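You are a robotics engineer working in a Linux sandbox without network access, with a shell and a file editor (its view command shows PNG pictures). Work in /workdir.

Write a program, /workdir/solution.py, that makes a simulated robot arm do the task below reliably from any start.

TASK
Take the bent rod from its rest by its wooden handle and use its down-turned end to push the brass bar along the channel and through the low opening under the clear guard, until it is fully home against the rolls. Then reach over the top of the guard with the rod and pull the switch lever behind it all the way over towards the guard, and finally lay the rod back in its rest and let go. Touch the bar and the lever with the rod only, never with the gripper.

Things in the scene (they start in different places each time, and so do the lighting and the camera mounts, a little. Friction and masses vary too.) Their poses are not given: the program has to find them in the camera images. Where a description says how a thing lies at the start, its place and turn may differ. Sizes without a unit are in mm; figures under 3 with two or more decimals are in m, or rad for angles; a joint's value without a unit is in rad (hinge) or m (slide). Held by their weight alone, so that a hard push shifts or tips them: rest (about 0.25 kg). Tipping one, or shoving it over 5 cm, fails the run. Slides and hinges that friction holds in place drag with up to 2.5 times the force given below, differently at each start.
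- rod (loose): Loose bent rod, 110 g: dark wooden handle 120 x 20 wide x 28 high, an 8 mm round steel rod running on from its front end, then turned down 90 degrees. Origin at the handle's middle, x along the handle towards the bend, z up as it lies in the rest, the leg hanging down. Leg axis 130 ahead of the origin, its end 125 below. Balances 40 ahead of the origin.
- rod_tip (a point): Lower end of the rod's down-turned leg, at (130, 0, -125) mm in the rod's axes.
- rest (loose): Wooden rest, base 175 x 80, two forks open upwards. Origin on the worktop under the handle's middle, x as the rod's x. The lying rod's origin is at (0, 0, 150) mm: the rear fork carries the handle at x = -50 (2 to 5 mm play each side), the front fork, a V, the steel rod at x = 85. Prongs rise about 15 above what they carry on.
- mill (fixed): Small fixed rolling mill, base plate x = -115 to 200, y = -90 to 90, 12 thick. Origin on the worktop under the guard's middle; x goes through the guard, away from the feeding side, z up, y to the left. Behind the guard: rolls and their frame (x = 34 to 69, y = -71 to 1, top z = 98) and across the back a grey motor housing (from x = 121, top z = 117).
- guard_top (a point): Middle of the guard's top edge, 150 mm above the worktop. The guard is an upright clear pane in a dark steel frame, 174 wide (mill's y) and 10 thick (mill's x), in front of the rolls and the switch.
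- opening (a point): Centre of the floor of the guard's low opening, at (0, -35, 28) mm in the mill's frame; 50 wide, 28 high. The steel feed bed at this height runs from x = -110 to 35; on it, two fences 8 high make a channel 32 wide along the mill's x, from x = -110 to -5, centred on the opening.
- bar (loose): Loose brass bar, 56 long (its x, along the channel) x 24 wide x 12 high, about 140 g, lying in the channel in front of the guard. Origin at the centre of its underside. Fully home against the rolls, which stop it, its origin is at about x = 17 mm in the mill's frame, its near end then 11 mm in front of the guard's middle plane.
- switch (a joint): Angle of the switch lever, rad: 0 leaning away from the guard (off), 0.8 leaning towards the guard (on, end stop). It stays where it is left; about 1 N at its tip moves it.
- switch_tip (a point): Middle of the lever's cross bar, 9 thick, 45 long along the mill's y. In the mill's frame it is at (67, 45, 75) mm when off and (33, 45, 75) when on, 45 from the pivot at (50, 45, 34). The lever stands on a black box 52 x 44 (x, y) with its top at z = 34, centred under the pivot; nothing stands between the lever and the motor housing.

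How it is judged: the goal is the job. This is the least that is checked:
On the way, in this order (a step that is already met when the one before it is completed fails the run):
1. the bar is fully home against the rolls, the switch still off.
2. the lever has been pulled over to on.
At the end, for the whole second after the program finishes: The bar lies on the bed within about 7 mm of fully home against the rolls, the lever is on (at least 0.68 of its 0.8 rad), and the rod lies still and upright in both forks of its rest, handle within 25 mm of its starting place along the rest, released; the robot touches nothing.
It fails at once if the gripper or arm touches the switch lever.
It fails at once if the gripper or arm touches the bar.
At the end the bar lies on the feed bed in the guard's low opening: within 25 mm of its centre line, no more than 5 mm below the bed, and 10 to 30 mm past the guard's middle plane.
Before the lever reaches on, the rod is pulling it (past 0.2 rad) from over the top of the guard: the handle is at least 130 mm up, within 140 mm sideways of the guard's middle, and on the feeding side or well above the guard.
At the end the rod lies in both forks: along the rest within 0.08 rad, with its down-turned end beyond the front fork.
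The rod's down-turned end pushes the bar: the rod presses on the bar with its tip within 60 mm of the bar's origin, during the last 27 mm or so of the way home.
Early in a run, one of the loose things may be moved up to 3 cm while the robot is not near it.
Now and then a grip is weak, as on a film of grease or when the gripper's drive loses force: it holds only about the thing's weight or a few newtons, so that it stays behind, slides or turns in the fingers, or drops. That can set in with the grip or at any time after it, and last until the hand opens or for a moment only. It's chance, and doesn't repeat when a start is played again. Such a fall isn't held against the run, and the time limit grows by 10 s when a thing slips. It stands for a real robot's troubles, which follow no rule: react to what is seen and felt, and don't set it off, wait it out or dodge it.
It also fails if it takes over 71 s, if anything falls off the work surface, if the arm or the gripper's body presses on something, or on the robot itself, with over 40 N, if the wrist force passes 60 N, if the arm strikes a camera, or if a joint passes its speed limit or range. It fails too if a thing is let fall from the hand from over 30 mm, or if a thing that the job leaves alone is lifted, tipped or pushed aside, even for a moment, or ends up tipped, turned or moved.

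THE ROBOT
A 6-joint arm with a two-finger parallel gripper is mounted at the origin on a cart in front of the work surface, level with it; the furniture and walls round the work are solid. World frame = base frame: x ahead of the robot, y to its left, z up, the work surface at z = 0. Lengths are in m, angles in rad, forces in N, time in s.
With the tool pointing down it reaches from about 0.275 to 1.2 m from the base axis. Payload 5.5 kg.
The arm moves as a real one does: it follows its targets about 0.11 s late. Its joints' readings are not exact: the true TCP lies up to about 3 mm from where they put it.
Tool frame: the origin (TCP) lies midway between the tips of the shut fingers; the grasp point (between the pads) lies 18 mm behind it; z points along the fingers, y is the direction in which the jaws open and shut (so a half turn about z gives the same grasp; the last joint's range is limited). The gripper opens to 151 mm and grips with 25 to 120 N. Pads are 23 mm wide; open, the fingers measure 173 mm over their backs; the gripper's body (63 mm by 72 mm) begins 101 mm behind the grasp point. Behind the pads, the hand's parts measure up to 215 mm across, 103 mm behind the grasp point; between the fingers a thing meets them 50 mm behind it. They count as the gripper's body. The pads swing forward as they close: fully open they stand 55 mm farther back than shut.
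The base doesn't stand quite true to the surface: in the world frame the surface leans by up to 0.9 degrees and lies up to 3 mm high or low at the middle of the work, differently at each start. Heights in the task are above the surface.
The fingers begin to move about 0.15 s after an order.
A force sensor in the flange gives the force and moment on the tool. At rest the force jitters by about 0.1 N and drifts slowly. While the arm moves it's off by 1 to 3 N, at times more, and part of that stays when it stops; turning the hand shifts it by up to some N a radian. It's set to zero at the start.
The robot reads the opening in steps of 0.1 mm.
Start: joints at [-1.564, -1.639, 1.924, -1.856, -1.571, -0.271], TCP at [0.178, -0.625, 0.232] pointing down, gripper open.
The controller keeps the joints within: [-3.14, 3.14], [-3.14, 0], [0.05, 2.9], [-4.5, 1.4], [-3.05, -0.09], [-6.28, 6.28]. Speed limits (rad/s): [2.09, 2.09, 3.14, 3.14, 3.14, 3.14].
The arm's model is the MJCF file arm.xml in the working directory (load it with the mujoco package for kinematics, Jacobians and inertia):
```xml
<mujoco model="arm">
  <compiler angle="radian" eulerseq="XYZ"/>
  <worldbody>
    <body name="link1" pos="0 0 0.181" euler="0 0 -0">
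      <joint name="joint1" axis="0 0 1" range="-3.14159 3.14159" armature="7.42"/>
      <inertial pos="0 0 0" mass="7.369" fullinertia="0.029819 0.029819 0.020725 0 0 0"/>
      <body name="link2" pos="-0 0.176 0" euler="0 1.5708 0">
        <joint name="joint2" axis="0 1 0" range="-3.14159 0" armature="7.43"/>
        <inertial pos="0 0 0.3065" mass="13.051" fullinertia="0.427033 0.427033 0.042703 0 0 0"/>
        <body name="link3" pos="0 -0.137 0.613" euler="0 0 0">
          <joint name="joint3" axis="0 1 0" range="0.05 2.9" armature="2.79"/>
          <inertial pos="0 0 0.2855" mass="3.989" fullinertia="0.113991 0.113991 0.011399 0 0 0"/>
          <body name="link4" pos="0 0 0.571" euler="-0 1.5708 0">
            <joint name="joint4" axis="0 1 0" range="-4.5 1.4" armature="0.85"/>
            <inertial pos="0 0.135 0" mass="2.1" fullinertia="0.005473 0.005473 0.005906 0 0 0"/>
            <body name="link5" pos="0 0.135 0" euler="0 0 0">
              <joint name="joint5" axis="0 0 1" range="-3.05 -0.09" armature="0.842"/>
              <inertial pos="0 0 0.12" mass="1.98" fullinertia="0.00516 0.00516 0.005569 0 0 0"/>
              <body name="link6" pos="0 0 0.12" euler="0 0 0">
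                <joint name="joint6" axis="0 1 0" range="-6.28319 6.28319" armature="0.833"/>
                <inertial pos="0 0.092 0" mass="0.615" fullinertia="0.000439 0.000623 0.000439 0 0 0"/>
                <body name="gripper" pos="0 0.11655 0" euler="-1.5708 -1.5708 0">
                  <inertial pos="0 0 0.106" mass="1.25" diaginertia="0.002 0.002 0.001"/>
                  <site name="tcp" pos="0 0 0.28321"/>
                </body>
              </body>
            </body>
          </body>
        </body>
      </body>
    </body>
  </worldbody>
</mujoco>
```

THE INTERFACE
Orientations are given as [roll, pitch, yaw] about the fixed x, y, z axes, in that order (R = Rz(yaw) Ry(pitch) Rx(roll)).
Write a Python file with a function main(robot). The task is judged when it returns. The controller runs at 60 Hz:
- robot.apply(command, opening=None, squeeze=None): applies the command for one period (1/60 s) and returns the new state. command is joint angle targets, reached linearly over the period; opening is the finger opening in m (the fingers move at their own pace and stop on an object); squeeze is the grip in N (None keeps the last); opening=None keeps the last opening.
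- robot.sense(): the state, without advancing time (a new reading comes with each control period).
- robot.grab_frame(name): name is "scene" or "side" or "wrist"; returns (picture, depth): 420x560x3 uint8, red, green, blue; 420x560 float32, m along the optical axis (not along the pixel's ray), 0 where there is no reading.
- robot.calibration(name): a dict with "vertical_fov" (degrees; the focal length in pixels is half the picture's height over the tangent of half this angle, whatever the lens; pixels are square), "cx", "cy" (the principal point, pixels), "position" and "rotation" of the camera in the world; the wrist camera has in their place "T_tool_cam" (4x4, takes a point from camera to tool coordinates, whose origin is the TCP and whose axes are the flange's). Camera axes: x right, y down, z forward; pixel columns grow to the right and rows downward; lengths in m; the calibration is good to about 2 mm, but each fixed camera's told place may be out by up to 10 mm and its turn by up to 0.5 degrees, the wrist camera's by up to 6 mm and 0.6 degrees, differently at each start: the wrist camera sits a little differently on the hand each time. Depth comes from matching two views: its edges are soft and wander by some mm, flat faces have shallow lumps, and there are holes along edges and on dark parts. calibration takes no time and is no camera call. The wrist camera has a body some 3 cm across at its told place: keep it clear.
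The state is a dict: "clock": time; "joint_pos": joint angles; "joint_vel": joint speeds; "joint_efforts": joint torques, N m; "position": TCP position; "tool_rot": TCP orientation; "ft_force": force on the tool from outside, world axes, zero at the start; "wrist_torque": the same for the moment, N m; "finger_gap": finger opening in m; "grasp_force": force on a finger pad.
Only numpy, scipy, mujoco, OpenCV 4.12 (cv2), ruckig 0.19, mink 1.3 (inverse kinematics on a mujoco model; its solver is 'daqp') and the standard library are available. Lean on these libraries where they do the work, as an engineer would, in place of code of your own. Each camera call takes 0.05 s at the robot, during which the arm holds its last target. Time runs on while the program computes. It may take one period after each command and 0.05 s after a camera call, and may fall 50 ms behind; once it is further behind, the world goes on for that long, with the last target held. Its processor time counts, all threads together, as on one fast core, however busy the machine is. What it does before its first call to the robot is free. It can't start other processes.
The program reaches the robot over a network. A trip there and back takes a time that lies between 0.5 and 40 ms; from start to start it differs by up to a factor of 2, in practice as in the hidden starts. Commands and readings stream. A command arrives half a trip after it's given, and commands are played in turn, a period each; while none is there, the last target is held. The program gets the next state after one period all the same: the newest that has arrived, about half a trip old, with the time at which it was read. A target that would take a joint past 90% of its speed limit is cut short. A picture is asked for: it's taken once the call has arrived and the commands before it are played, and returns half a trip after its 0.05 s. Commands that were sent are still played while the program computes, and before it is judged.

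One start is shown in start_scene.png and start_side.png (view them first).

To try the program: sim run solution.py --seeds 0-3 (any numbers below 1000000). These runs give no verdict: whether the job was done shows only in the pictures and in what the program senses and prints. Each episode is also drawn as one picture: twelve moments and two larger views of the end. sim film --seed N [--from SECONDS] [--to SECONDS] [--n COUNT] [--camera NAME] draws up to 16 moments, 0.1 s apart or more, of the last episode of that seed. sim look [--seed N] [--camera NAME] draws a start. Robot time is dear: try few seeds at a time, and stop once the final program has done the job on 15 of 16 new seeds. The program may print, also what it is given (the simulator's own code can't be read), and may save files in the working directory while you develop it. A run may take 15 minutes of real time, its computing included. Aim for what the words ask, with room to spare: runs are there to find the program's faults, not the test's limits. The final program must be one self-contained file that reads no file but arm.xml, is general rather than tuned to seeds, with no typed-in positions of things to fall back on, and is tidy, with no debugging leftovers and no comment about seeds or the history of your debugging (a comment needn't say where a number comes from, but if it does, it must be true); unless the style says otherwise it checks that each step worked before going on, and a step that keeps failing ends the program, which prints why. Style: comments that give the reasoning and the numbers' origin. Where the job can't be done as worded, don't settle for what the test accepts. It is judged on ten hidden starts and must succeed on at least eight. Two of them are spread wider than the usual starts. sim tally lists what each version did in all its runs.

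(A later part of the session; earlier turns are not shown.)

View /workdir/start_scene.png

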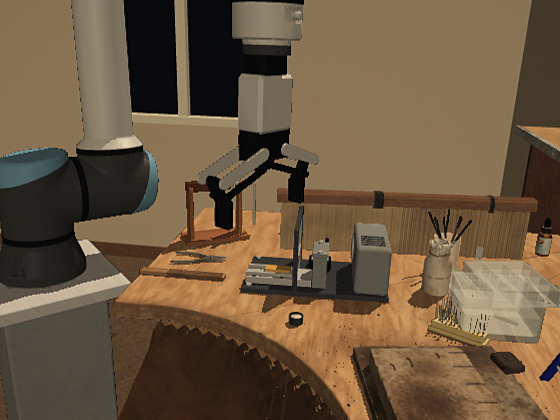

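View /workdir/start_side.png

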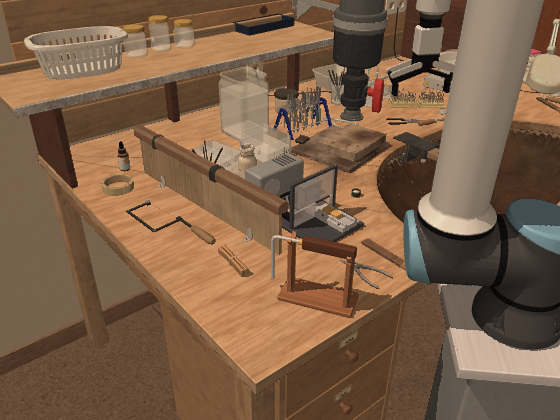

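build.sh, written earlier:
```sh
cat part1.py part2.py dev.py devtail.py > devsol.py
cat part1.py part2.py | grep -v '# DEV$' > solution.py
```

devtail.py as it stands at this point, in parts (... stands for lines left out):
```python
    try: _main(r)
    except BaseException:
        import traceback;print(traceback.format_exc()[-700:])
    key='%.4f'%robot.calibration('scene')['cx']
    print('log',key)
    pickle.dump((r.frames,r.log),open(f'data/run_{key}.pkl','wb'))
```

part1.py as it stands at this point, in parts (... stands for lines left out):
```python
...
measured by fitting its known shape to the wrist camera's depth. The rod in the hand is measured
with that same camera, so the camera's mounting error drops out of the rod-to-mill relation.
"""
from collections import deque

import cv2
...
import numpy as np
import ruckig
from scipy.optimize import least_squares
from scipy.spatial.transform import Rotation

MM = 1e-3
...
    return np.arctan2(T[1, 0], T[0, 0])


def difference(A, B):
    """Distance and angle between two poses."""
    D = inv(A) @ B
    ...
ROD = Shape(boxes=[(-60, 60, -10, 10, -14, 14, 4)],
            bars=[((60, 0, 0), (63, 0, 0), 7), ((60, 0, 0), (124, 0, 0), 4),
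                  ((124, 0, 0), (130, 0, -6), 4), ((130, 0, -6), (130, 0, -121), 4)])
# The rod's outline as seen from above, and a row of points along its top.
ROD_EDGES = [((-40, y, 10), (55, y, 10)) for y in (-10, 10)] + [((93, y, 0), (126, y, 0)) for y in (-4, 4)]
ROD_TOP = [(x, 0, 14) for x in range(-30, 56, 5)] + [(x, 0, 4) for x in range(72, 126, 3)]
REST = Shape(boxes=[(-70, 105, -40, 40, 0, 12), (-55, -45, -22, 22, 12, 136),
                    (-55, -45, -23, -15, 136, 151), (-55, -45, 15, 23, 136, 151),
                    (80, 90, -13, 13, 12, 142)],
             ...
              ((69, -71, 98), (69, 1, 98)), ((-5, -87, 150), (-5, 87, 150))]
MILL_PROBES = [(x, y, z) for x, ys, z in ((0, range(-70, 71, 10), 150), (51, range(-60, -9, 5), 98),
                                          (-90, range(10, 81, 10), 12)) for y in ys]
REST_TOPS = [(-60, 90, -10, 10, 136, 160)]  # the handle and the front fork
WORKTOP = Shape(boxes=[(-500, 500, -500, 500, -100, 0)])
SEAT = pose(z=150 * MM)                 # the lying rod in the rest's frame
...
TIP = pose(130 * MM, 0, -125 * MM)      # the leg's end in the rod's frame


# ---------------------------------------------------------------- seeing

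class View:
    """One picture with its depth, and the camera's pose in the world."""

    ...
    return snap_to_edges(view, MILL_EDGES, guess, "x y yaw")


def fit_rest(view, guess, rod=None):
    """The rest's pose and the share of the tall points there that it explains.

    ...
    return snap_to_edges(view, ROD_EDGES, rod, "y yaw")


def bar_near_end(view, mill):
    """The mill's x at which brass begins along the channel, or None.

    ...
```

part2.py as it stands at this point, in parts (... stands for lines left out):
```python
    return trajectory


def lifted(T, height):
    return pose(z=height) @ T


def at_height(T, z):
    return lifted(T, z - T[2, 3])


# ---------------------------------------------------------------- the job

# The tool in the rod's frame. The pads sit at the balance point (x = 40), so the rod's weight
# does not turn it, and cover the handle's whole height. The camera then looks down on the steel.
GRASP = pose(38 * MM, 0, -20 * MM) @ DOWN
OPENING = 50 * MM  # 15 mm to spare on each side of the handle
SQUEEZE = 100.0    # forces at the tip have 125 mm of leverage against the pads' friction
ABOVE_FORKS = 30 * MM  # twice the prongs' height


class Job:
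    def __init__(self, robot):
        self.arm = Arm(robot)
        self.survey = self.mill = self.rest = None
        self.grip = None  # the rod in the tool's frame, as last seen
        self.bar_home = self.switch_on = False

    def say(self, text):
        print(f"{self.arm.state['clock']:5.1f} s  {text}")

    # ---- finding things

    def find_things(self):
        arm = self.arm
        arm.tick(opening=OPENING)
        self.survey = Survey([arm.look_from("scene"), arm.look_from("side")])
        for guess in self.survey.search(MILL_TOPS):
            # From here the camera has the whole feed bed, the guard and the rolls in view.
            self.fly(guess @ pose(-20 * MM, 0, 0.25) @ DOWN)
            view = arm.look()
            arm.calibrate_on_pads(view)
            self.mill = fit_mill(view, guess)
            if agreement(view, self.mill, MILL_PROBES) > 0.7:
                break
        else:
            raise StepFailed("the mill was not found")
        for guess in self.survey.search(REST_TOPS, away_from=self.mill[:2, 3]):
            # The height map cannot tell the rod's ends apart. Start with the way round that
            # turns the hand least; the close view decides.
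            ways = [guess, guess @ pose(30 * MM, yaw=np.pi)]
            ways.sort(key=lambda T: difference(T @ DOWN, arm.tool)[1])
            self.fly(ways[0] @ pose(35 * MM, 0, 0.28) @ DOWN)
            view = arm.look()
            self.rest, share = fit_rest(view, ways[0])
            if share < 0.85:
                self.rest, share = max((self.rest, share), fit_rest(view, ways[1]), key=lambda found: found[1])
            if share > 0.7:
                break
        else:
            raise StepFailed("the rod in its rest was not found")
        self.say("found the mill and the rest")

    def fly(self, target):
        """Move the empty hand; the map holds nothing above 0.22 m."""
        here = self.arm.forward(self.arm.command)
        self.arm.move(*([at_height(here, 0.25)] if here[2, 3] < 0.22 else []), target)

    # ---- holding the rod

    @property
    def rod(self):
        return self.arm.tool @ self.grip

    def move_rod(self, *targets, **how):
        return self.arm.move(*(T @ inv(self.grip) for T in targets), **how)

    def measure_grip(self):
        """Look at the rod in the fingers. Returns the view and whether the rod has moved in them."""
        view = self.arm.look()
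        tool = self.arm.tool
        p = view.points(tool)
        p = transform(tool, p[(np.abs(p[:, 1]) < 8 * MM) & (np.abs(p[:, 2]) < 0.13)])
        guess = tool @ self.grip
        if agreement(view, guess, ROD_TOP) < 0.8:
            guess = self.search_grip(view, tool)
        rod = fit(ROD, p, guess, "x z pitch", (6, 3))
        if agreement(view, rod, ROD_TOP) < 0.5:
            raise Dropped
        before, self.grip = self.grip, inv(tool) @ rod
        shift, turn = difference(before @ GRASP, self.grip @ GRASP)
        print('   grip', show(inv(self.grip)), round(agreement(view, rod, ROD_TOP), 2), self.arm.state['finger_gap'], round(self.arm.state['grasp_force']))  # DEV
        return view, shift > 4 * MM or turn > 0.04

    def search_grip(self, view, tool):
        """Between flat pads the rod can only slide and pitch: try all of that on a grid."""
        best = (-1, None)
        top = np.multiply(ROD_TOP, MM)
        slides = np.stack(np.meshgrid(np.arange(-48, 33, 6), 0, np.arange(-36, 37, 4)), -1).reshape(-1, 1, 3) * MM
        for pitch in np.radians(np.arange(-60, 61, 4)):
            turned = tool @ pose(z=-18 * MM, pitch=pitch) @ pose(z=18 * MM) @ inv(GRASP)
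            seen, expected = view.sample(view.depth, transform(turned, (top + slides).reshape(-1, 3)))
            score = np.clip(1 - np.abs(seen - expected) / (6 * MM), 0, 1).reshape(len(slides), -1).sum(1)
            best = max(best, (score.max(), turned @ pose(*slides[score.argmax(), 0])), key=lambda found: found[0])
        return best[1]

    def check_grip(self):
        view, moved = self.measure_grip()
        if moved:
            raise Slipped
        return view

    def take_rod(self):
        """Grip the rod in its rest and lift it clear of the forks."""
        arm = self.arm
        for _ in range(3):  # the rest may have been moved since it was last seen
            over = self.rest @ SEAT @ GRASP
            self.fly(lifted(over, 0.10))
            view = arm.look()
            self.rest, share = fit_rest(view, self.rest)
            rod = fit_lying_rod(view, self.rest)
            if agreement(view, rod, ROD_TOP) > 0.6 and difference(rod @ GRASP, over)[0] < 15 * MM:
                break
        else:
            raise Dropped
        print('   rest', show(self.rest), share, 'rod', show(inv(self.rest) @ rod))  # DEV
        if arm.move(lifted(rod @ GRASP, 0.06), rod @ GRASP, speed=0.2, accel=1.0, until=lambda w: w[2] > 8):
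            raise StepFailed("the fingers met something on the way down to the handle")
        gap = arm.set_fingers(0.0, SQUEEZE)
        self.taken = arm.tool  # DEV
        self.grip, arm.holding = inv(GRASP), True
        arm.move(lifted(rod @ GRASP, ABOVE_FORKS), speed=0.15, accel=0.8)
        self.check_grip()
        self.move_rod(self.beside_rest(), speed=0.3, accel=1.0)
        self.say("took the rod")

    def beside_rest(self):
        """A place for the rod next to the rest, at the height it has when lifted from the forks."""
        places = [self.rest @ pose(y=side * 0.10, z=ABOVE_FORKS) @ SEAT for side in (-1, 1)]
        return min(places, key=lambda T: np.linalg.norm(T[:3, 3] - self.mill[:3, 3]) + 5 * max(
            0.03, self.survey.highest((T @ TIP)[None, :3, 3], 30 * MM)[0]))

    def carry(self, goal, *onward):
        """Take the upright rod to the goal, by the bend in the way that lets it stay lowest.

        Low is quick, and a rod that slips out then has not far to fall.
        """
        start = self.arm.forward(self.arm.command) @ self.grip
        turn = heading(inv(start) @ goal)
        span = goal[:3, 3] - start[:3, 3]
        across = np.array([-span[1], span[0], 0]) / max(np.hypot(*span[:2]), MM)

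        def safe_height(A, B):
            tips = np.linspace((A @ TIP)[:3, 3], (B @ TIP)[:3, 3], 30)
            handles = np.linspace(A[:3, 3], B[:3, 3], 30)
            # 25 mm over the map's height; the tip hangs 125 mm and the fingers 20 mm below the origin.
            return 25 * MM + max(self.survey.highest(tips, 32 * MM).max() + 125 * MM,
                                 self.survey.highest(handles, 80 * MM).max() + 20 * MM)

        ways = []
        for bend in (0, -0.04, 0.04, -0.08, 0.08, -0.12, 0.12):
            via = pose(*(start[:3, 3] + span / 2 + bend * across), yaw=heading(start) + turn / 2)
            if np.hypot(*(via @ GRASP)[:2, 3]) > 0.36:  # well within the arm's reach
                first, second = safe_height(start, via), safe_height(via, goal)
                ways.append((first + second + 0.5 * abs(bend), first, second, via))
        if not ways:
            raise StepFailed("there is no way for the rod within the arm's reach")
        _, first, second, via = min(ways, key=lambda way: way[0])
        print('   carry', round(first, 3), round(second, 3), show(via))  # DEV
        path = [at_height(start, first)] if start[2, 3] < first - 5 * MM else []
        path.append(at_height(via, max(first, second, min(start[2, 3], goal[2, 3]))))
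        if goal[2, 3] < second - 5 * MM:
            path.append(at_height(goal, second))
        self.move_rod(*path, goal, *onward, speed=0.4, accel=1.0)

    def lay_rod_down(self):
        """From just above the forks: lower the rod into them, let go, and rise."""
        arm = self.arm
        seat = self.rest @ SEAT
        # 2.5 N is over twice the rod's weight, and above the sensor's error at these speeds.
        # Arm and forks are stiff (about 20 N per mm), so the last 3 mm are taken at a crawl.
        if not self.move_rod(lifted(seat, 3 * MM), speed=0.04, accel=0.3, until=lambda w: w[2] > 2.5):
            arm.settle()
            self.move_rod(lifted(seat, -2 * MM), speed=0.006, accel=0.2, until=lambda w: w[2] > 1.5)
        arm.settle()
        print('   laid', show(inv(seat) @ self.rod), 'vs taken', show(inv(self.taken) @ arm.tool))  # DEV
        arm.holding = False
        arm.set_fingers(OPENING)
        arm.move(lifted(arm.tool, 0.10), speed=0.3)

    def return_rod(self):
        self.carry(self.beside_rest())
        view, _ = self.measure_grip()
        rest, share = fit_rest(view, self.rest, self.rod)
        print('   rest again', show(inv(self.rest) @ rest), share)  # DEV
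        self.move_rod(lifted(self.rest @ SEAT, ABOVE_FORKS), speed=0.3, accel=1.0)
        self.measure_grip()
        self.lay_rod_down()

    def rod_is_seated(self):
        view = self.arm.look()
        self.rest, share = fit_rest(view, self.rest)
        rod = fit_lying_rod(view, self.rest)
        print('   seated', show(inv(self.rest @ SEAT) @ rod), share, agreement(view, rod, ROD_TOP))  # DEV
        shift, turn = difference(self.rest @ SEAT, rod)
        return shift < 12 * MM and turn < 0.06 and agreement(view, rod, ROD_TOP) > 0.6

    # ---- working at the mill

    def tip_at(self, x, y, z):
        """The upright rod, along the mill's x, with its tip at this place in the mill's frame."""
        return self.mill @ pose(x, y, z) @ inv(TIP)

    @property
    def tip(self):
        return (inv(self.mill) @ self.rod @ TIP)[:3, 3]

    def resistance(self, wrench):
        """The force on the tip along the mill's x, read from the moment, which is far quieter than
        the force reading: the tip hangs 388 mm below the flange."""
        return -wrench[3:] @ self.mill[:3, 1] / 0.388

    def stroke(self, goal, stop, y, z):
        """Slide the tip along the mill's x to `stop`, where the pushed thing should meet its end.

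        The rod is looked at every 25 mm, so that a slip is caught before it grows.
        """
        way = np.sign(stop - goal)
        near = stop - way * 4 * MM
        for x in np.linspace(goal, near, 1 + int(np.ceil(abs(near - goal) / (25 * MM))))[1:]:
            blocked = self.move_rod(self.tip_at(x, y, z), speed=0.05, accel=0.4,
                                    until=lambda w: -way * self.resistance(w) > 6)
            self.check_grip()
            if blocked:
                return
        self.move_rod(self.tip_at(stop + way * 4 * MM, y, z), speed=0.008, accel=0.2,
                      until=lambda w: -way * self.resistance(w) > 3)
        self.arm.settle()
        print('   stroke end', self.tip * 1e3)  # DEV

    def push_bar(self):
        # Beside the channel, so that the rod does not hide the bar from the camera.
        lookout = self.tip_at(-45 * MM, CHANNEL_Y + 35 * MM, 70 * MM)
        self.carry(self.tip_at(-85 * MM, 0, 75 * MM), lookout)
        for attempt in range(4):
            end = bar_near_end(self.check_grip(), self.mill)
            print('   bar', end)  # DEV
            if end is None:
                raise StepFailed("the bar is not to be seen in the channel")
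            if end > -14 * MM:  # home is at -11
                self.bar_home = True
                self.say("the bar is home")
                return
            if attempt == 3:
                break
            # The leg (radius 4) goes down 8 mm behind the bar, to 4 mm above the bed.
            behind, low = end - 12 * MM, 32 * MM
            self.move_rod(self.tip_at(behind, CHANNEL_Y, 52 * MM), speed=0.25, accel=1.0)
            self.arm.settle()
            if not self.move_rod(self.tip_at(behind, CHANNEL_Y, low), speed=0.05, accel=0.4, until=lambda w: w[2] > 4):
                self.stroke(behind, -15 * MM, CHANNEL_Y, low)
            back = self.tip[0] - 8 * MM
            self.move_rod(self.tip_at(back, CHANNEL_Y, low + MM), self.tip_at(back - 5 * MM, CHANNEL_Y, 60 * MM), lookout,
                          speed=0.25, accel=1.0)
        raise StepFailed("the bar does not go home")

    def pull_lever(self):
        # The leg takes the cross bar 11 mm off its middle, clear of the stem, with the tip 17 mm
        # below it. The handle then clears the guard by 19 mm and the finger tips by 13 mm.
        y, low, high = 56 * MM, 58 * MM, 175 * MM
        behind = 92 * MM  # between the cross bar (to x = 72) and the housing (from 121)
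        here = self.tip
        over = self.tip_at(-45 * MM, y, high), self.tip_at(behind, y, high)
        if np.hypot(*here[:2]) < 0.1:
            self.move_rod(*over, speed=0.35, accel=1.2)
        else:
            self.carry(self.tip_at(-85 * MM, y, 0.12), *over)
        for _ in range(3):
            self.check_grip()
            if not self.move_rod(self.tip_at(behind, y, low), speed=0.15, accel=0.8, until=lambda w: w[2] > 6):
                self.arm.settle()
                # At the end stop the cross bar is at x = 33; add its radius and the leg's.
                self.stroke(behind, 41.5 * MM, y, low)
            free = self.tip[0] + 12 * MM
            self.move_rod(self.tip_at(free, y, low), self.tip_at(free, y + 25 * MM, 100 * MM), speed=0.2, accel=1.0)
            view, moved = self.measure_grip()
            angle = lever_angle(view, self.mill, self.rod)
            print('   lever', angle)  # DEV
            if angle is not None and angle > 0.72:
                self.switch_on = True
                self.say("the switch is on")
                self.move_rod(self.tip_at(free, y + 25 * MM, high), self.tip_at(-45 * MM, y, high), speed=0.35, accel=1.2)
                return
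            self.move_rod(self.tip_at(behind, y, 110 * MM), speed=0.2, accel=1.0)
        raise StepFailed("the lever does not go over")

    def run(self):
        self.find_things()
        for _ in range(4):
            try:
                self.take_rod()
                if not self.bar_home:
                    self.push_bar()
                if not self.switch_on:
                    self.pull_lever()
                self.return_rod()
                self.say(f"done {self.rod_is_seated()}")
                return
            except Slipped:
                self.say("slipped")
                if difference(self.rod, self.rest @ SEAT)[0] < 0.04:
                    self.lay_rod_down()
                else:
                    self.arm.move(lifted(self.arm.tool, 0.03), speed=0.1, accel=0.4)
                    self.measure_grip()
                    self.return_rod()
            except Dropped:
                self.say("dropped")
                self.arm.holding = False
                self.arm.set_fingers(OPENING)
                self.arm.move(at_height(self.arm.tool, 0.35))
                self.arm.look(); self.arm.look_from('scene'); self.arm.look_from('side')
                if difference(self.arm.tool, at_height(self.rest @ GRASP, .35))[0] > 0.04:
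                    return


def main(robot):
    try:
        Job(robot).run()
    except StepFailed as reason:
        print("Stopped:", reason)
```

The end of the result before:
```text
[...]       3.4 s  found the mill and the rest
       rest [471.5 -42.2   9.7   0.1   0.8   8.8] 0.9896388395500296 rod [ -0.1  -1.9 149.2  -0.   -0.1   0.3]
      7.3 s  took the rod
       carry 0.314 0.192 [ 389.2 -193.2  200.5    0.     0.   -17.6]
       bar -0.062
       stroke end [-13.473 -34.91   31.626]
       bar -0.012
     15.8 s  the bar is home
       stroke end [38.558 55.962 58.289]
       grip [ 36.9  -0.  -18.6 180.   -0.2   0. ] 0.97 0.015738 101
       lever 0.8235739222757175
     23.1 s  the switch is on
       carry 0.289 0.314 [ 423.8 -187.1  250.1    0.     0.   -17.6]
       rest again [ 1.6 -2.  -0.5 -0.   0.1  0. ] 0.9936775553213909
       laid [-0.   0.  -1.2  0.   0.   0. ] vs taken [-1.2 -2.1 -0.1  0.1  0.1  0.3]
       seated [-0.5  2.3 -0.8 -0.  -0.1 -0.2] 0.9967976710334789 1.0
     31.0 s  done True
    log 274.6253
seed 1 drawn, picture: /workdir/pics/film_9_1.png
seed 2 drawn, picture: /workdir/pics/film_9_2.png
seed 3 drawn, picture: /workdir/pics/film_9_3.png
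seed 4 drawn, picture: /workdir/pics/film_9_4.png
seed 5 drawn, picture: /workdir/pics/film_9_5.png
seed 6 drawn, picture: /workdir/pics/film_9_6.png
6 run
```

```bash
cd /workdir; sed -i "s/key='%.4f'%robot.calibration('scene')\['cx'\]/key='%05d'%(abs(robot.calibration('scene')['position'][0])*1e7%1e5)/" devtail.py; sh build.sh
python - <<'E'
exec(open('lg.py').read())
F,L=load('274.6253');M=F[-1]['mill']
g=np.array([l['finger_gap'] for l in L]);t=np.array([l['clock'] for l in L]);f=np.array([l['grasp_force'] for l in L])
i=np.flatnonzero((abs(np.diff(g))>1e-5)&(t[1:]>7)&(t[1:]<29));print(np.c_[t[i+1],g[i+1]*1e3,f[i+1]])
print(np.c_[t,f][(t>7)&(t<29)&(abs(f-101)>3)])
E
sed -n '/seed 6: ran/,$p' out.txt | grep grip; sim run devsol.py --seeds 2 | grep -v -e match
```

View /workdir/pics/film_9_6.png

```text
[[  8.658  15.738 101.373]]
[]
       grip [ 37.3  -0.  -18.7 180.   -0.2   0. ] 0.97 0.01586 101
       grip [ 37.3   0.  -18.7 180.   -0.2   0. ] 0.97 0.015738 101
       grip [ 37.3   0.  -18.7 180.   -0.3   0. ] 0.97 0.015738 101
       grip [ 37.3  -0.  -18.6 180.   -0.3   0. ] 0.97 0.015738 101
       grip [ 37.5  -0.  -18.7 180.   -0.3   0. ] 0.97 0.015738 101
       grip [ 37.4  -0.  -18.6 180.   -0.2   0. ] 0.97 0.015738 101
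       grip [ 37.2  -0.  -18.7 180.   -0.2   0. ] 0.97 0.015738 101
       grip [ 37.   -0.  -18.7 180.    0.3   0. ] 0.97 0.015738 101
       grip [ 37.1  -0.  -18.7 180.    0.1   0. ] 1.0 0.015738 101
       grip [ 36.9  -0.  -18.6 180.   -0.2   0. ] 0.97 0.015738 101
       grip [ 37.2  -0.  -18.6 180.   -0.1   0. ] 0.97 0.015738 102
       grip [ 37.2  -0.  -18.7 180.   -0.2   0. ] 1.0 0.015738 102
seed 2: ran (32.28 s, 0.82 s of it while the program computed)
  peaks (forces smoothed over 0.04 s; joint_speed as a share of its limit): {'wrist_N': 7.95, 'joint_speed': 0.46}
  printed:
       pads [-4.7  2.9]
      3.6 s  found the mill and the rest
       rest [547.3  64.2   1.1   0.   -0.1 -13.9] 0.9982003599280144 rod [  0.5  -0.3 149.8   0.    0.    0.6]
       grip [ 38.5  -0.  -19.3 180.   -0.1   0. ] 0.92 0.016836 100
      7.6 s  took the rod
       carry 0.163 0.19 [377.  -39.3 189.3   0.    0.  -30.5]
       grip [ 38.7   0.  -19.4 180.   -0.1   0. ] 0.97 0.016836 100
       bar -0.067
       grip [ 38.8   0.  -19.4 180.   -0.2   0. ] 0.97 0.016836 100
       grip [ 38.9   0.  -19.4 180.   -0.2   0. ] 0.94 0.016836 100
       grip [ 38.8   0.  -19.4 180.   -0.2   0. ] 0.92 0.016836 100
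       stroke end [-14.445 -34.955  31.614]
       grip [ 38.8   0.  -19.3 180.   -0.3   0. ] 0.92 0.016836 100
       bar -0.012
     15.6 s  the bar is home
       grip [ 38.4   0.  -19.3 180.   -0.2   0. ] 0.94 0.016836 100
       grip [ 39.    0.  -19.4 180.   -0.1   0. ] 0.94 0.016836 100
       grip [ 38.5  -0.  -19.3 180.    0.3   0. ] 0.94 0.016836 100
       stroke end [37.939 55.979 58.244]
       grip [ 38.9  -0.  -19.4 180.   -0.2   0. ] 0.94 0.016836 100
       lever 0.8405942495178623
     23.7 s  the switch is on
       carry 0.287 0.163 [400.5 -44.4 239.2   0.    0.  -30.5]
       grip [ 38.6  -0.  -19.4 180.   -0.1   0. ] 0.97 0.016836 100
       rest again [ 1.1 -0.5 -1.1 -0.  -0.   0.8] 0.9933355548150616
       grip [ 38.6  -0.  -19.3 180.   -0.    0. ] 0.94 0.016836 100
       laid [-0.  -0.  -0.2 -0.   0.   0. ] vs taken [-0.5  0.1 -0.1 -0.   0.   0.6]
       seated [-0.  -0.2 -0.  -0.   0.2 -0.8] 1.0 1.0
     30.8 s  done True
    log 69586
seed 2 drawn, picture: /workdir/pics/film_10_2.png
1 run
```

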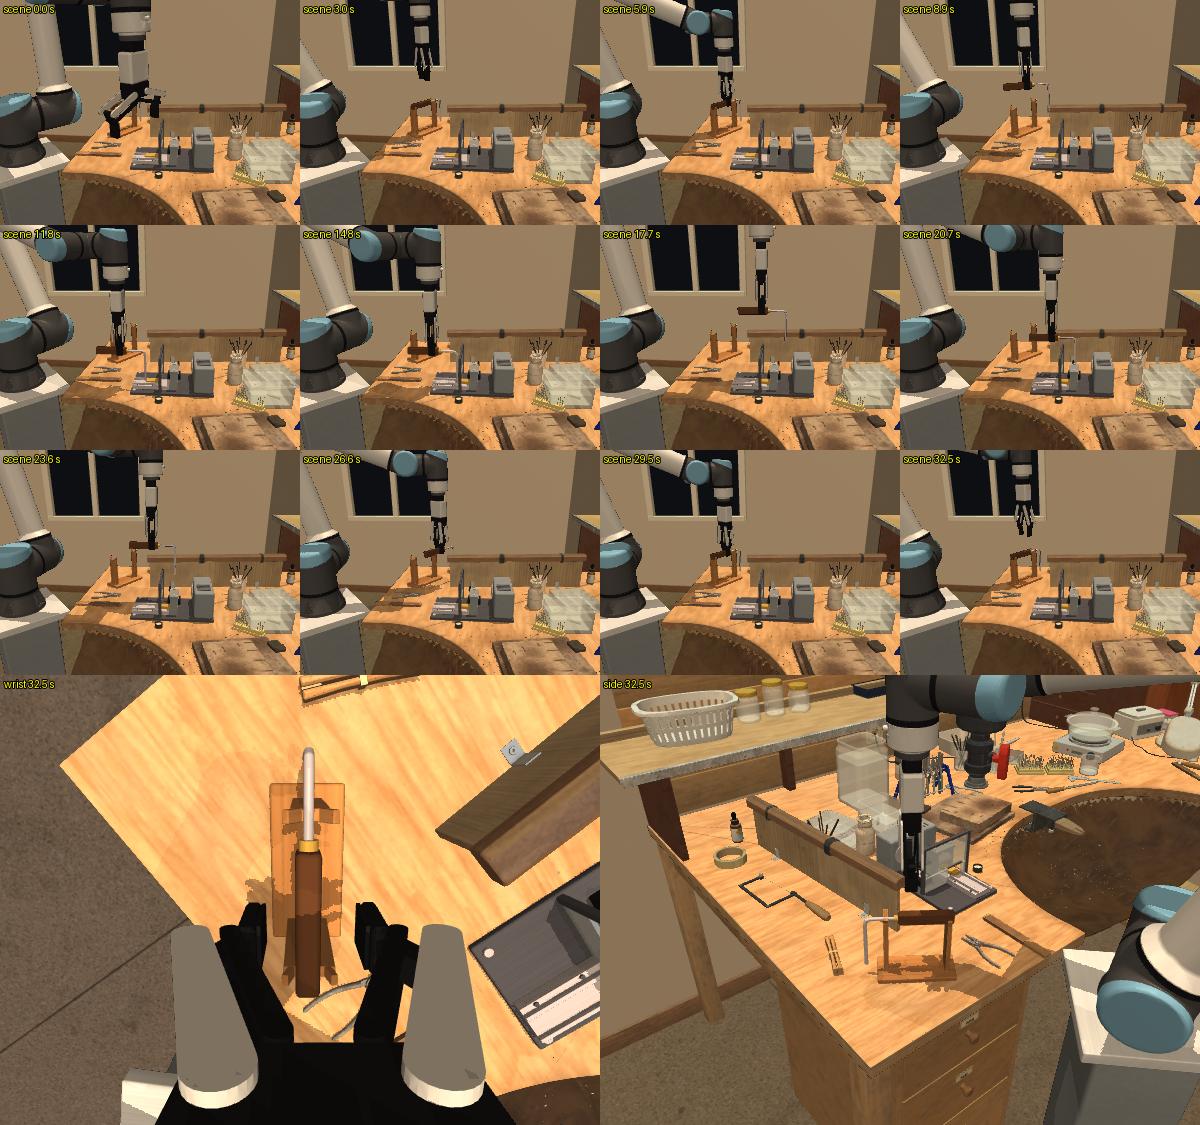

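```bash
cd /workdir; python - <<'E'
s=open('part1.py').read()
a=s.index("def fit_rest(");b=s.index("def bar_near_end")
s=s[:a]+'''def slide_to_fit(shape, points, guess, reach):
    """The best place along the shape's x. Thin posts give `fit` false minima a post's width apart."""
    local = thin(transform(inv(guess), points), 600)
    shifts = np.arange(-reach, reach + MM, 2 * MM)
    costs = [np.minimum(np.abs(shape.distance(local - (x, 0, 0))), 3 * MM).sum() for x in shifts]
    return guess @ pose(shifts[np.argmin(costs)])


def fit_rest(view, guess, loaded):
    """The rest's pose, with or without the rod in it, and how well it explains the tall points there."""
    guess = worktop_under(view, guess)
    p = view.points(guess)
    around = (np.abs(p[:, 0] - 0.03) < 0.16) & (np.abs(p[:, 1]) < 0.08)
    p = transform(guess, p[around & (p[:, 2] > 0.03) & (p[:, 2] < 0.175)])
    shape = LOADED_REST if loaded else REST
    rest = fit(shape, p, guess, "x y yaw", (45, 15))
    rest = fit(shape, p, slide_to_fit(shape, p, rest, 16 * MM), "x y yaw", (6, 3))
    rest = snap_to_edges(view, REST_EDGES, rest, "x y yaw")
    distances = np.abs(shape.distance(transform(inv(rest), p)))
    return rest, np.sum(distances < 4 * MM) / max(np.sum(distances < 30 * MM), 200)


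def fit_seated_rod(view, rest):
    """The rod's own pose in the forks, where it has some play, or None if it does not lie there."""
    p = view.points(rest)
    p = transform(rest, p[(p[:, 2] > 0.11) & (p[:, 2] < 0.185) & (np.abs(p[:, 1]) < 0.03)])
    p = p[REST.distance(transform(inv(rest), p)) > 2.5 * MM]
    rod = fit(ROD, p, slide_to_fit(ROD, p, rest @ SEAT, 30 * MM), "x y z pitch yaw", (8, 3))
    rod = snap_to_edges(view, ROD_EDGES, rod, "y yaw")
    # In both forks, rear end and bend are where the rest says. On a prong or on its side the
    # handle's top would be at least 4 mm off.
    ends = transform(inv(rest @ SEAT) @ rod, [(-50 * MM, 0, 0), (85 * MM, 0, 0)])
    seated = np.abs(ends[:, 1]).max() < 7 * MM and np.abs(ends[:, 2]).max() < 3 * MM
    return rod if seated and agreement(view, rod, rod_ridge((0, 0, 1))) > 0.7 else None


def find_fallen_rod(view, mill, rest):
    """The rod's pose wherever it has come to lie in the view, or None."""
    p = view.points()
    height = transform(inv(worktop_under(view, at_height(view.camera @ pose(z=0.4), 0, level=True))), p)[:, 2]
    loose = (height > 3 * MM) & (height < 0.21)
    for shape, T in ((MILL, mill), (REST, rest)):
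        loose[loose] = shape.distance(transform(inv(T), p[loose])) > 3 * MM
    red, green, blue = view.rgb[view.solid].astype(float).T
    wooden = np.zeros(view.solid.shape, np.uint8)
    wooden[view.solid] = loose & (height > 9 * MM) & (blue < 0.6 * red) & (green < 0.72 * red)
    count, labels = cv2.connectedComponents(cv2.morphologyEx(wooden, cv2.MORPH_CLOSE, np.ones((5, 5))))
    labels = (labels * wooden)[view.solid]
    cloud = p[loose]
    tree = cKDTree(cloud)

    def score(T):
        """Points of the rod's axis with loose material at them, less those plainly without."""
        axis = transform(T, ROD_AXIS[:, :3])
        found = tree.query(axis, distance_upper_bound=0.02)[0] < ROD_AXIS[:, 3] + 2 * MM
        seen, expected = view.sample(view.depth, axis)
        hidden = seen < expected - ROD_AXIS[:, 3] - 10 * MM
        underground = transform(inv(mill), axis)[:, 2] < -3 * MM
        return np.mean(found * 1.0 - (~found & (underground | ~hidden)))

    best = (0.45, None)
    for label in np.flatnonzero(np.bincount(labels, minlength=count)[1:] > 150) + 1:
        # A brown, raised patch of the handle's size gives the axis; the leg then gives the
        # direction and the roll.
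        blob = p[labels == label]
        axes = np.linalg.svd(blob - blob.mean(0), full_matrices=False)[2]
        low, high = np.percentile((blob - blob.mean(0)) @ axes.T, (1, 99), axis=0)
        if not (0.06 < high[0] - low[0] < 0.145 and high[1] - low[1] < 0.045):
            continue
        guesses = []
        for way, front in ((axes[0], high[0]), (-axes[0], -low[0])):
            centre = blob.mean(0) + (front - 60 * MM) * way + 10 * MM * view.camera[:3, 2]
            along = pose(*centre, pitch=-np.arcsin(way[2]), yaw=np.arctan2(way[1], way[0]))
            guesses += [along @ pose(roll=roll) for roll in np.radians(np.arange(0, 360, 5))]
        for guess in sorted(guesses, key=score)[-2:]:
            rod = fit(ROD, cloud, guess, "x y z roll pitch yaw", (12, 6, 3))
            print('   fallen', show(rod), round(score(guess), 2), round(score(rod), 2))  # DEV
            best = max(best, (score(rod), rod), key=lambda found: found[0])
    return best[1]


'''+s[b:]
s=s.replace('''# The rod's outline as seen from above, and a row of points along its top.
''','''# The rod's outline as seen from above, and points along its axis with the half thickness there (m).
''').replace('''ROD_TOP = [(x, 0, 14) for x in range(-30, 56, 5)] + [(x, 0, 4) for x in range(72, 126, 3)]
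''','''ROD_AXIS = np.array([(x, 0, 0, 14) for x in range(-50, 51, 10)] + [(x, 0, 0, 4) for x in range(70, 131, 7)]
                    + [(130, 0, z, 4) for z in range(-120, -9, 10)]) * MM
''')
s=s.replace('''REST_TOPS =''','''REST_EDGES = [((-65, y, 12), (100, y, 12)) for y in (-40, 40)] + [
    ((x, y0, 12), (x, y1, 12)) for x in (-70, 105) for y0, y1 in ((-38, -14), (14, 38))]  # its base
REST_TOPS =''')
s=s.replace('''

# ---------------------------------------------------------------- seeing''','''

def rod_ridge(side):
    """Points (mm) along the handle and the straight steel, on the side facing this way in the rod's axes."""
    return np.array([np.add((x, 0, 0), np.multiply(side, (0, 10, 14))) for x in range(-30, 56, 5)]
                    + [np.add((x, 0, 0), np.multiply(side, 4)) for x in range(72, 126, 3)])


# ---------------------------------------------------------------- seeing''')
s=s.replace('''def difference(A''','''def lifted(T, height):
    return pose(z=height) @ T


def at_height(T, z):
    return lifted(T, z - T[2, 3])


def difference(A''')
s=s.replace("worktop_under(view, at_height(view.camera @ pose(z=0.4), 0, level=True))","worktop_under(view, pose(*view.camera[:2, 3]))")
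s=s.replace("from scipy.spatial.transform","from scipy.spatial import cKDTree\nfrom scipy.spatial.transform")
open('part1.py','w').write(s)

s=open('part2.py').read()
a=s.index("def lifted(");
s=s[:a]+'''# ---------------------------------------------------------------- the job

# The tool in the rod's frame. The pads sit at the balance point (x = 40), so the rod's weight
# does not turn it, and cover the handle's whole height. The camera then looks down on the steel.
GRASP = pose(38 * MM, 0, -20 * MM) @ DOWN
OPENING = 50 * MM      # 15 mm to spare on each side of the handle
SQUEEZE = 100.0        # forces at the tip have 125 mm of leverage against the pads' friction
ABOVE_FORKS = 30 * MM  # twice the prongs' height
NEAREST = 0.29         # the tool cannot point down much closer to the base axis


def hand_shape(opening):
    """What the hand sweeps as it advances (tool frame): pads, links, body and wrist, camera."""
    gap = opening / MM / 2
    return Shape(boxes=[(-12, 12, gap, gap + 13, -60, 0), (-12, 12, -gap - 13, -gap, -60, 0),
                        (-22, 22, -gap - 45, gap + 45, -400, -36), (-50, 50, -60, 60, -400, -115),
                        (50, 105, -25, 25, -400, -195)])


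def choose_grasp(view, rod, mill):
    """A grasp on a fallen rod's handle that the hand has room for: (tool in rod frame, opening)."""
    p = view.points()
    p = p[(p[:, 2] < 0.22) & (np.linalg.norm(p[:, :2] - rod[:2, 3], axis=1) < 0.25)]
    p = p[ROD.distance(transform(inv(rod), p)) > 6 * MM]
    close = np.linalg.norm(p - rod[:3, 3], axis=1) < 0.09
    # The hand must never touch the bar or the lever: lay a lid 10 mm over wherever they can be.
    lids = [np.mgrid[-110:-5:6, -47:-22:6, 50:51], np.mgrid[20:81:6, 13:78:6, 94:95]]
    obstacles = np.vstack([thin(p[close], 2500), thin(p[~close], 2500)]
                          + [transform(mill, lid.reshape(3, -1).T * MM) for lid in lids])
    options = []
    for roll, x, pitch, depth, opening in product((0, 90, -90), (38, 20, 0, -18), (0, 15, -15, 30, -30, 45, -45),
                                                  (20, 13, 7, 3), (OPENING, 38 * MM)):
        grasp = pose(x * MM, roll=np.radians(roll)) @ pose(pitch=np.radians(pitch)) @ pose(z=-depth * MM) @ DOWN
        tool = rod @ grasp
        tilt = np.degrees(np.arccos(-tool[2, 2]))
        if tilt < 50 and np.hypot(*tool[:2, 3]) > NEAREST and tool[2, 3] > mill[2, 3] - 3 * MM:
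            # Best is upright, square, deep, wide open and at the balance point.
            cost = tilt + abs(pitch) / 2 + abs(roll) / 9 + (38 - x) / 3 + 60 / depth + (OPENING - opening) / MM
            options.append((cost, grasp, opening))
    for _, grasp, opening in sorted(options, key=lambda option: option[0]):
        if np.sum(hand_shape(opening).distance(transform(inv(rod @ grasp), obstacles)) < 1.5 * MM) < 2:
            return grasp, opening
    raise StepFailed("the fallen rod lies where the fingers cannot get at its handle")


class Job:
    def __init__(self, robot):
        self.arm = Arm(robot)
        self.survey = self.mill = self.rest = None
        self.grip = inv(GRASP)  # the rod in the tool's frame, as last seen
        self.weak = False       # this grip has slipped
        self.bar_home = self.switch_on = False

    def say(self, text):
        print(f"{self.arm.state['clock']:5.1f} s  {text}")

    def fly(self, target):
        """Take the tool up, across above everything on the way, and down to the target."""
        arm = self.arm
        start = arm.forward(arm.command)
        hang = 0.0
        if arm.holding:
            hang = max(T[2, 3] - transform(T @ self.grip, ROD_AXIS[:, :3])[:, 2].min() for T in (start, target))
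        # Neither the hand nor the rod reaches farther than 0.15 m to the side of the tool.
        way = np.linspace(start[:3, 3], target[:3, 3], 30)
        cruise = self.survey.highest(way, 0.15).max() + 30 * MM + max(hang, 0)
        path = [at_height(start, cruise)] if start[2, 3] < cruise - 5 * MM else []
        # Turn the long way round where the short one would wind the last joint up.
        turn = (heading(target) - heading(start) + np.pi) % (2 * np.pi) - np.pi
        if abs(arm.command[5] - turn) > 4.2 and abs(turn) > 1:
            turn -= 2 * np.pi * np.sign(turn)
        if abs(turn) > 2.5:
            path.append(pose(*way[15, :2], max(cruise, way[15, 2]), yaw=heading(start) + turn / 2) @ DOWN)
        if target[2, 3] < cruise - 5 * MM:
            path.append(at_height(target, cruise))
        # A weak grip may hold little more than the rod's weight: keep the added load to 5 %.
        speed, accel = (0.3, 0.5) if arm.holding and self.weak else (0.5, 1.3)
        arm.move(*path, target, speed=speed, accel=accel)

    # ---- finding things

    def find_things(self):
        arm = self.arm
        arm.tick(opening=OPENING)
        self.survey = Survey([arm.look_from("scene"), arm.look_from("side")])
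        for guess in self.survey.search(MILL_TOPS):
            # From here the camera has the whole feed bed, the guard and the rolls in view.
            self.fly(guess @ pose(-20 * MM, 0, 0.25) @ DOWN)
            view = arm.look()
            arm.calibrate_on_pads(view)
            self.mill = fit_mill(view, guess)
            if agreement(view, self.mill, MILL_PROBES) > 0.7:
                break
        else:
            raise StepFailed("the mill was not found")
        for guess in self.survey.search(REST_TOPS, away_from=self.mill[:2, 3]):
            # The height map cannot tell the rod's ends apart. Start with the way round that
            # turns the hand least; the close view decides.
            ways = [guess, guess @ pose(30 * MM, yaw=np.pi)]
            ways.sort(key=lambda T: difference(T @ DOWN, arm.tool)[1])
            self.fly(ways[0] @ pose(35 * MM, 0, 0.28) @ DOWN)
            view = arm.look()
            self.rest, share = max((fit_rest(view, way, loaded=True) for way in ways), key=lambda found: found[1])
            if share > 0.7:
                break
        else:
            raise StepFailed("the rod in its rest was not found")
        self.say("found the mill and the rest")

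    def look_into_rest(self):
        """The rod's pose if it lies properly in the forks, else None."""
        for _ in range(2):  # look again from straight above if the rest has been moved
            before = self.rest
            self.fly(lifted(self.rest @ SEAT @ GRASP, 0.10))
            view = self.arm.look()
            rest, share = fit_rest(view, self.rest, loaded=True)
            if share > 0.6:
                self.rest = rest
            if difference(before, self.rest)[0] < 12 * MM:
                break
        rod = fit_seated_rod(view, self.rest)
        print('   rest', show(self.rest), round(share, 2), 'rod', None if rod is None else show(inv(self.rest) @ rod))  # DEV
        return rod

    # ---- holding the rod

    @property
    def rod(self):
        return self.arm.tool @ self.grip

    @property
    def held_side(self):
        """The side of the rod that faces the hand: its top (0, 0, 1) or, after a fall, (0, +-1, 0)."""
        if abs(self.grip[1, 1]) > 0.7:
            return 0, 0, 1
        return 0, -np.sign(self.grip[2, 1]), 0

    def move_rod(self, *targets, **how):
        return self.arm.move(*(T @ inv(self.grip) for T in targets), **how)

    def measure_grip(self):
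        """Look at the rod in the fingers. Returns the view and whether the rod has moved in them."""
        view = self.arm.look()
        tool, ridge = self.arm.tool, rod_ridge(self.held_side)
        p = view.points(tool)
        p = transform(tool, p[(np.abs(p[:, 1]) < 7 * MM) & (np.abs(p[:, 2]) < 0.15)])  # between the pads
        guess = tool @ self.grip
        if agreement(view, guess, ridge) < 0.85:
            guess = self.search_grip(view, tool, ridge * MM)
        rod = fit(ROD, p, guess, "x z pitch" if self.held_side[2] else "x y yaw", (6, 3))
        if agreement(view, rod, ridge) < 0.5:
            raise Dropped
        before, self.grip = self.grip, inv(tool) @ rod
        # A sound grip measures the same to about 1 mm and 0.01 rad.
        shift, turn = difference(inv(before), inv(self.grip))
        moved = shift > 4 * MM or turn > 0.04
        self.weak |= moved
        print('   grip', show(inv(self.grip)), round(agreement(view, rod, ridge), 2), self.arm.state['finger_gap'], round(self.arm.state['grasp_force'])) if shift > 1.5 * MM or turn > .015 else 0  # DEV
        return view, moved

    def search_grip(self, view, tool, ridge):
        """Between flat pads the rod can only slide and pitch: try all of that on a grid."""
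        slides = np.stack(np.meshgrid(np.arange(-48, 49, 6), 0, np.arange(-36, 37, 4)), -1).reshape(-1, 1, 3) * MM
        best = (-1, None)
        for pitch in np.radians(np.arange(-60, 61, 4)):
            turned = pose(z=-18 * MM, pitch=pitch) @ pose(z=18 * MM) @ self.grip  # about the pads' middle
            seen, expected = view.sample(view.depth, transform(tool, (transform(turned, ridge) + slides).reshape(-1, 3)))
            score = np.clip(1 - np.abs(seen - expected) / (6 * MM), 0, 1).reshape(len(slides), -1).sum(1)
            best = max(best, (score.max(), pose(*slides[score.argmax(), 0]) @ turned), key=lambda found: found[0])
        return tool @ best[1]

    def check_grip(self):
        view, moved = self.measure_grip()
        if moved:
            raise Slipped
        return view

    def close_on(self, grasp):
        self.arm.set_fingers(0.0, SQUEEZE)
        self.grip, self.weak, self.arm.holding = inv(grasp), False, True

    def take_rod(self, rod):
        """Grip the rod in its rest and lift it just clear of the forks."""
        arm = self.arm
        if arm.move(lifted(rod @ GRASP, 0.06), rod @ GRASP, speed=0.2, accel=1.0, until=lambda w: w[2] > 8):
            raise StepFailed("the fingers met something on the way down to the handle")
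        self.close_on(GRASP)
        arm.move(lifted(rod @ GRASP, ABOVE_FORKS), speed=0.15, accel=0.8)
        self.measure_grip()
        # The camera's height on the hand is only known to 6 mm, but that error is in both
        # measurements; a rod that lags behind the fingers shows as a slip.
        if self.weak:
            raise Slipped
        self.say("took the rod")

    def return_rod(self):
        """Lay the rod in the forks from wherever it is held, and let go."""
        arm = self.arm
        # A rod picked up off its side is brought within 40 degrees of upright, which the arm can
        # do without coming near the bench. Its hanging leg rights it the rest of the way.
        lean = pose(roll=self.held_side[1] * np.radians(40))
        if difference(self.rod, self.rest @ SEAT)[0] > 1.5 * ABOVE_FORKS or difference(self.rod, self.rest @ SEAT)[1] > 0.3:
            # Stop short of the rest, where the camera sees both forks ahead of the fingers.
            side = np.sign((inv(self.rest) @ arm.tool)[1, 3]) or 1
            self.fly(self.rest @ pose(-25 * MM, side * 50 * MM, 0.31) @ DOWN)
            rest, share = fit_rest(self.measure_grip()[0], self.rest, loaded=False)
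            print('   rest again', show(inv(self.rest) @ rest), round(share, 2))  # DEV
            if share > 0.7:
                self.rest = rest
            self.fly(lifted(self.rest @ SEAT @ lean, ABOVE_FORKS) @ inv(self.grip))
        seat = self.rest @ SEAT @ lean
        for _ in range(3):
            if not self.measure_grip()[1]:
                break
            self.move_rod(lifted(seat, ABOVE_FORKS), speed=0.1, accel=0.5)
        # 2.5 N is over twice the rod's weight, and above the sensor's error at these speeds.
        # Arm and forks are stiff (about 20 N per mm), so the last 3 mm are taken at a crawl.
        arm.wait(0.1)
        if not self.move_rod(lifted(seat, 3 * MM), speed=0.04, accel=0.3, until=lambda w: w[2] > 2.5):
            arm.settle()
            self.move_rod(lifted(seat, -2 * MM), speed=0.006, accel=0.2, until=lambda w: w[2] > 1.5)
        arm.settle()
        print('   laid', show(inv(seat) @ self.rod))  # DEV
        arm.holding = False
        arm.set_fingers(OPENING)
        arm.move(arm.tool @ pose(z=-0.10), speed=0.3)
        self.say("laid the rod in the rest")

    def pick_up_fallen_rod(self, near):
        """Find the rod round the given place, and grip it by its handle however it lies."""
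        arm = self.arm
        yaw = heading(arm.tool)
        for ahead, left in ((0, 0), (-0.15, 0), (0.15, 0), (0, 0.2), (0, -0.2)):
            place = (pose(*near[:2], yaw=yaw) @ pose(ahead, left))[:2, 3]
            place *= max(1, (NEAREST + 0.04) / np.linalg.norm(place))
            self.fly(pose(*place, 0.33, yaw=yaw) @ DOWN)
            rod = find_fallen_rod(arm.look(), self.mill, self.rest)
            if rod is not None:
                break
        else:
            raise StepFailed("the dropped rod is not to be found")
        # A closer look, with the hand already turned along the rod.
        place = (rod @ GRASP)[:2, 3]
        place *= max(1, NEAREST / np.linalg.norm(place))
        self.fly(pose(*place, 0.23, yaw=heading(rod)) @ DOWN)
        view = arm.look()
        closer = find_fallen_rod(view, self.mill, self.rest)
        rod = rod if closer is None else closer
        grasp, opening = choose_grasp(view, rod, self.mill)
        print('   grasp', show(grasp), opening, show(rod @ grasp))  # DEV
        arm.tick(opening=opening)
        arm.move(rod @ grasp @ pose(z=-max(0.06, 0.2 - rod[2, 3])), rod @ grasp @ pose(z=-20 * MM), speed=0.25, accel=1.0,
                 until=lambda w: np.linalg.norm(w[:3]) > 10)
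        arm.settle()
        if arm.move(rod @ grasp, speed=0.02, accel=0.3, until=lambda w: w[2] > 3):
            arm.move(arm.tool @ pose(z=-3 * MM), speed=0.05)  # the pads swing forward as they close
        arm.settle()
        self.close_on(grasp)
        arm.move(lifted(arm.tool, 0.04), speed=0.1, accel=0.5)
        self.measure_grip()
        self.weak = False  # the rod has only just settled between the pads
        self.say("picked the rod up")

    # ---- working at the mill

    def tip_at(self, x, y, z):
        """The upright rod, along the mill's x, with its tip at this place in the mill's frame."""
        return self.mill @ pose(x, y, z) @ inv(TIP)

    @property
    def tip(self):
        return (inv(self.mill) @ self.rod @ TIP)[:3, 3]

    def stroke(self, start, stop, y, z):
        """Slide the tip along the mill's x until the thing it drives meets its end, due at `stop`.

        The rod is looked at every 25 mm, so that a slip is caught before it grows. The force on
        the tip is read from the moment, which is far quieter than the force reading: the tip hangs
        388 mm below the flange. Bar and lever slide at under 3 N, so 6 N means something is in
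        the way, and 3 N more than they slide at is the end.
        """
        way = np.sign(stop - start)

        def resists(limit):
            return lambda wrench: way * wrench[3:] @ self.mill[:3, 1] / 0.388 > limit

        near = stop - way * 4 * MM
        for x in np.linspace(start, near, 1 + int(np.ceil(abs(near - start) / (25 * MM))))[1:]:
            blocked = self.move_rod(self.tip_at(x, y, z), speed=0.05, accel=0.4, until=resists(6))
            self.check_grip()
            if blocked:
                return
        self.move_rod(self.tip_at(stop + way * 5 * MM, y, z), speed=0.008, accel=0.2, until=resists(3))
        self.arm.settle()
        print('   stroke end', self.tip * 1e3)  # DEV
        self.measure_grip()

    def push_bar(self):
        # Beside the channel, so that the rod does not hide the bar from the camera.
        lookout = self.tip_at(-45 * MM, CHANNEL_Y + 35 * MM, 70 * MM)
        self.fly(lookout @ inv(self.grip))
        for attempt in range(4):
            end = bar_near_end(self.measure_grip()[0], self.mill)
            print('   bar', end)  # DEV
            self.bar_home = end is not None and end > -14 * MM  # home is at -11
            if self.bar_home:
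                self.say("the bar is home")
                return
            if self.weak:
                raise Slipped
            if end is None:
                raise StepFailed("the bar is not to be seen in the channel")
            if attempt == 3:
                raise StepFailed("the bar does not go home")
            # The leg (radius 4) goes down 8 mm behind the bar, to 4 mm above the bed.
            behind, low = end - 12 * MM, 32 * MM
            self.move_rod(self.tip_at(behind, CHANNEL_Y, 55 * MM), speed=0.25, accel=1.0)
            self.check_grip()
            if not self.move_rod(self.tip_at(behind, CHANNEL_Y, low), speed=0.05, accel=0.4, until=lambda w: w[2] > 4):
                self.arm.settle()
                self.stroke(behind, -15 * MM, CHANNEL_Y, low)
            here = self.rod
            back = pose(*-10 * MM * self.mill[:3, 0]) @ here
            self.move_rod(lifted(back, MM), lifted(back, 30 * MM), lookout, speed=0.25, accel=1.0)

    def pull_lever(self):
        # The leg takes the cross bar 11 mm off its middle, clear of the stem, with the tip 17 mm
        # below it. The handle then clears the guard by 19 mm and the finger tips by 13 mm.
        y, low = 56 * MM, 58 * MM
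        behind = 92 * MM  # between the cross bar (to x = 72) and the housing (from 121)
        # Over the gap and to one side of the cross bar, so that the rod hides none of it.
        lookout = self.tip_at(75 * MM, y + 25 * MM, 105 * MM)
        self.fly(lookout @ inv(self.grip))
        for attempt in range(4):
            angle = lever_angle(self.measure_grip()[0], self.mill, self.rod)
            print('   lever', angle)  # DEV
            self.switch_on = angle is not None and angle > 0.76  # the stop is at 0.8
            if self.switch_on:
                self.say("the switch is on")
                return
            if self.weak:
                raise Slipped
            if attempt == 3:
                raise StepFailed("the lever does not go over")
            self.move_rod(self.tip_at(behind, y, 95 * MM), speed=0.2, accel=1.0)
            self.arm.settle()
            if not self.move_rod(self.tip_at(behind, y, low), speed=0.1, accel=0.6, until=lambda w: w[2] > 6):
                self.arm.settle()
                # At the end stop the cross bar is at x = 33; add its radius and the leg's.
                self.stroke(behind, 41.5 * MM, y, low)
            self.move_rod(pose(*12 * MM * self.mill[:3, 0]) @ self.rod, lookout, speed=0.2, accel=1.0)

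    # ---- the whole

    def work(self):
        """Do what is left at the mill with the rod that has just been taken."""
        if not self.bar_home:
            self.push_bar()
        if self.weak:
            raise Slipped
        self.pull_lever()

    def run(self):
        """Every round starts and ends with the rod out of the hand, so a fresh grip ends any slip."""
        self.find_things()
        fell = None  # where the rod was lost, unless that was over the rest
        for _ in range(8):
            try:
                rod = self.look_into_rest() if fell is None else None
                if rod is None:
                    self.pick_up_fallen_rod(self.rest[:3, 3] if fell is None else fell)
                elif self.bar_home and self.switch_on:
                    self.say("done: bar home, switch on, rod in its rest")
                    return
                else:
                    try:
                        self.take_rod(rod)
                        self.work()
                    except Slipped:
                        self.say("the rod slipped in the fingers: back to the rest for a fresh grip")
                fell = None
                self.return_rod()
            except Dropped:
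                self.say("the rod is out of the fingers")
                self.arm.holding = False
                self.arm.set_fingers(OPENING)
                place = (self.rod @ pose(40 * MM))[:3, 3]
                fell = place if np.linalg.norm((place - (self.rest @ GRASP)[:3, 3])[:2]) > 0.03 else None
                if np.linalg.norm((place - self.mill[:3, 3])[:2]) < 0.2:  # it may have hit bar or lever
                    self.bar_home = self.switch_on = False
        raise StepFailed("the rod could not be kept in the hand or made to lie in its rest")


def main(robot):
    try:
        Job(robot).run()
    except StepFailed as reason:
        print("Stopped:", reason)
'''
s=s.replace("        self.move_rod(self.tip_at(behind, y, 95","        self.move_rod(self.tip_at(behind, y, 95")
open('part2.py','w').write(s)
E
sed -i 's/^from collections import deque$/from collections import deque\nfrom itertools import product/' part1.py
cat > t.py <<'E'
exec(open('lg.py').read())
rng=np.random.default_rng(0)
for k in ('69586','274.6253'):
    F,L=load(k)
    for i,loaded in ((3,True),(4,True),(len(F)-3,False),(len(F)-1,True)):
        v=mk(F[i]);R0=F[-1]['rest'];o=[];t=time.process_time()
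        for n in range(12):
            a=rng.uniform(0,6.3);r=rng.uniform(0,.035)
            R,sh=fit_rest(v,R0@pose(r*np.cos(a),r*np.sin(a),yaw=rng.uniform(-.2,.2)),loaded);o.append(np.r_[show(inv(R0)@R)[[0,1,5]],sh])
        o=np.array(o);rod=fit_seated_rod(v,R)
        print(k,i,np.median(o,0),np.ptp(o,axis=0),'%.2f'%((time.process_time()-t)/12),None if rod is None else show(inv(R)@rod))
    print('flip',fit_rest(mk(F[3]),R0@pose(.03,yaw=np.pi),True)[1])
E
export OMP_NUM_THREADS=1 OPENBLAS_NUM_THREADS=1; python t.py
```

```text
69586 3 [ 0.8 -2.1  0.8  1. ] [0.2 0.  0.1 0. ] 0.08 [ -1.1   1.3 150.   -0.    0.1  -0.2]
69586 4 [ 1.1 -1.3  0.5  1. ] [0.2 0.1 0.1 0. ] 0.08 [ -0.6   0.9 149.8   0.    0.    0.1]
69586 15 [ 2.  -0.9  1.   1. ] [0.3 0.2 0.1 0. ] 0.06 None
69586 17 [ 1.2 -1.3  0.5  1. ] [0.2 0.3 0.3 0. ] 0.07 [ -1.2   0.3 150.    0.    0.2  -0.5]
flip 0.7145129224652087
274.6253 3 [-0.05 -1.6   0.35  1.  ] [0.3 0.1 0.2 0. ] 0.07 [ -0.   -0.3 149.2  -0.    0.    0.4]
274.6253 4 [ 0.45 -2.    0.3   1.  ] [0.1 0.1 0.1 0. ] 0.08 [ -0.7   0.1 149.2  -0.   -0.   -0.1]
274.6253 15 [ 1.  -3.7  0.7  1. ] [0.1 0.  0.  0. ] 0.06 None
274.6253 17 [ 0.6 -2.   0.3  1. ] [0.2 0.1 0.  0. ] 0.07 [ -1.    1.8 149.2  -0.   -0.1  -0.2]
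flip 0.6842532467532467
```

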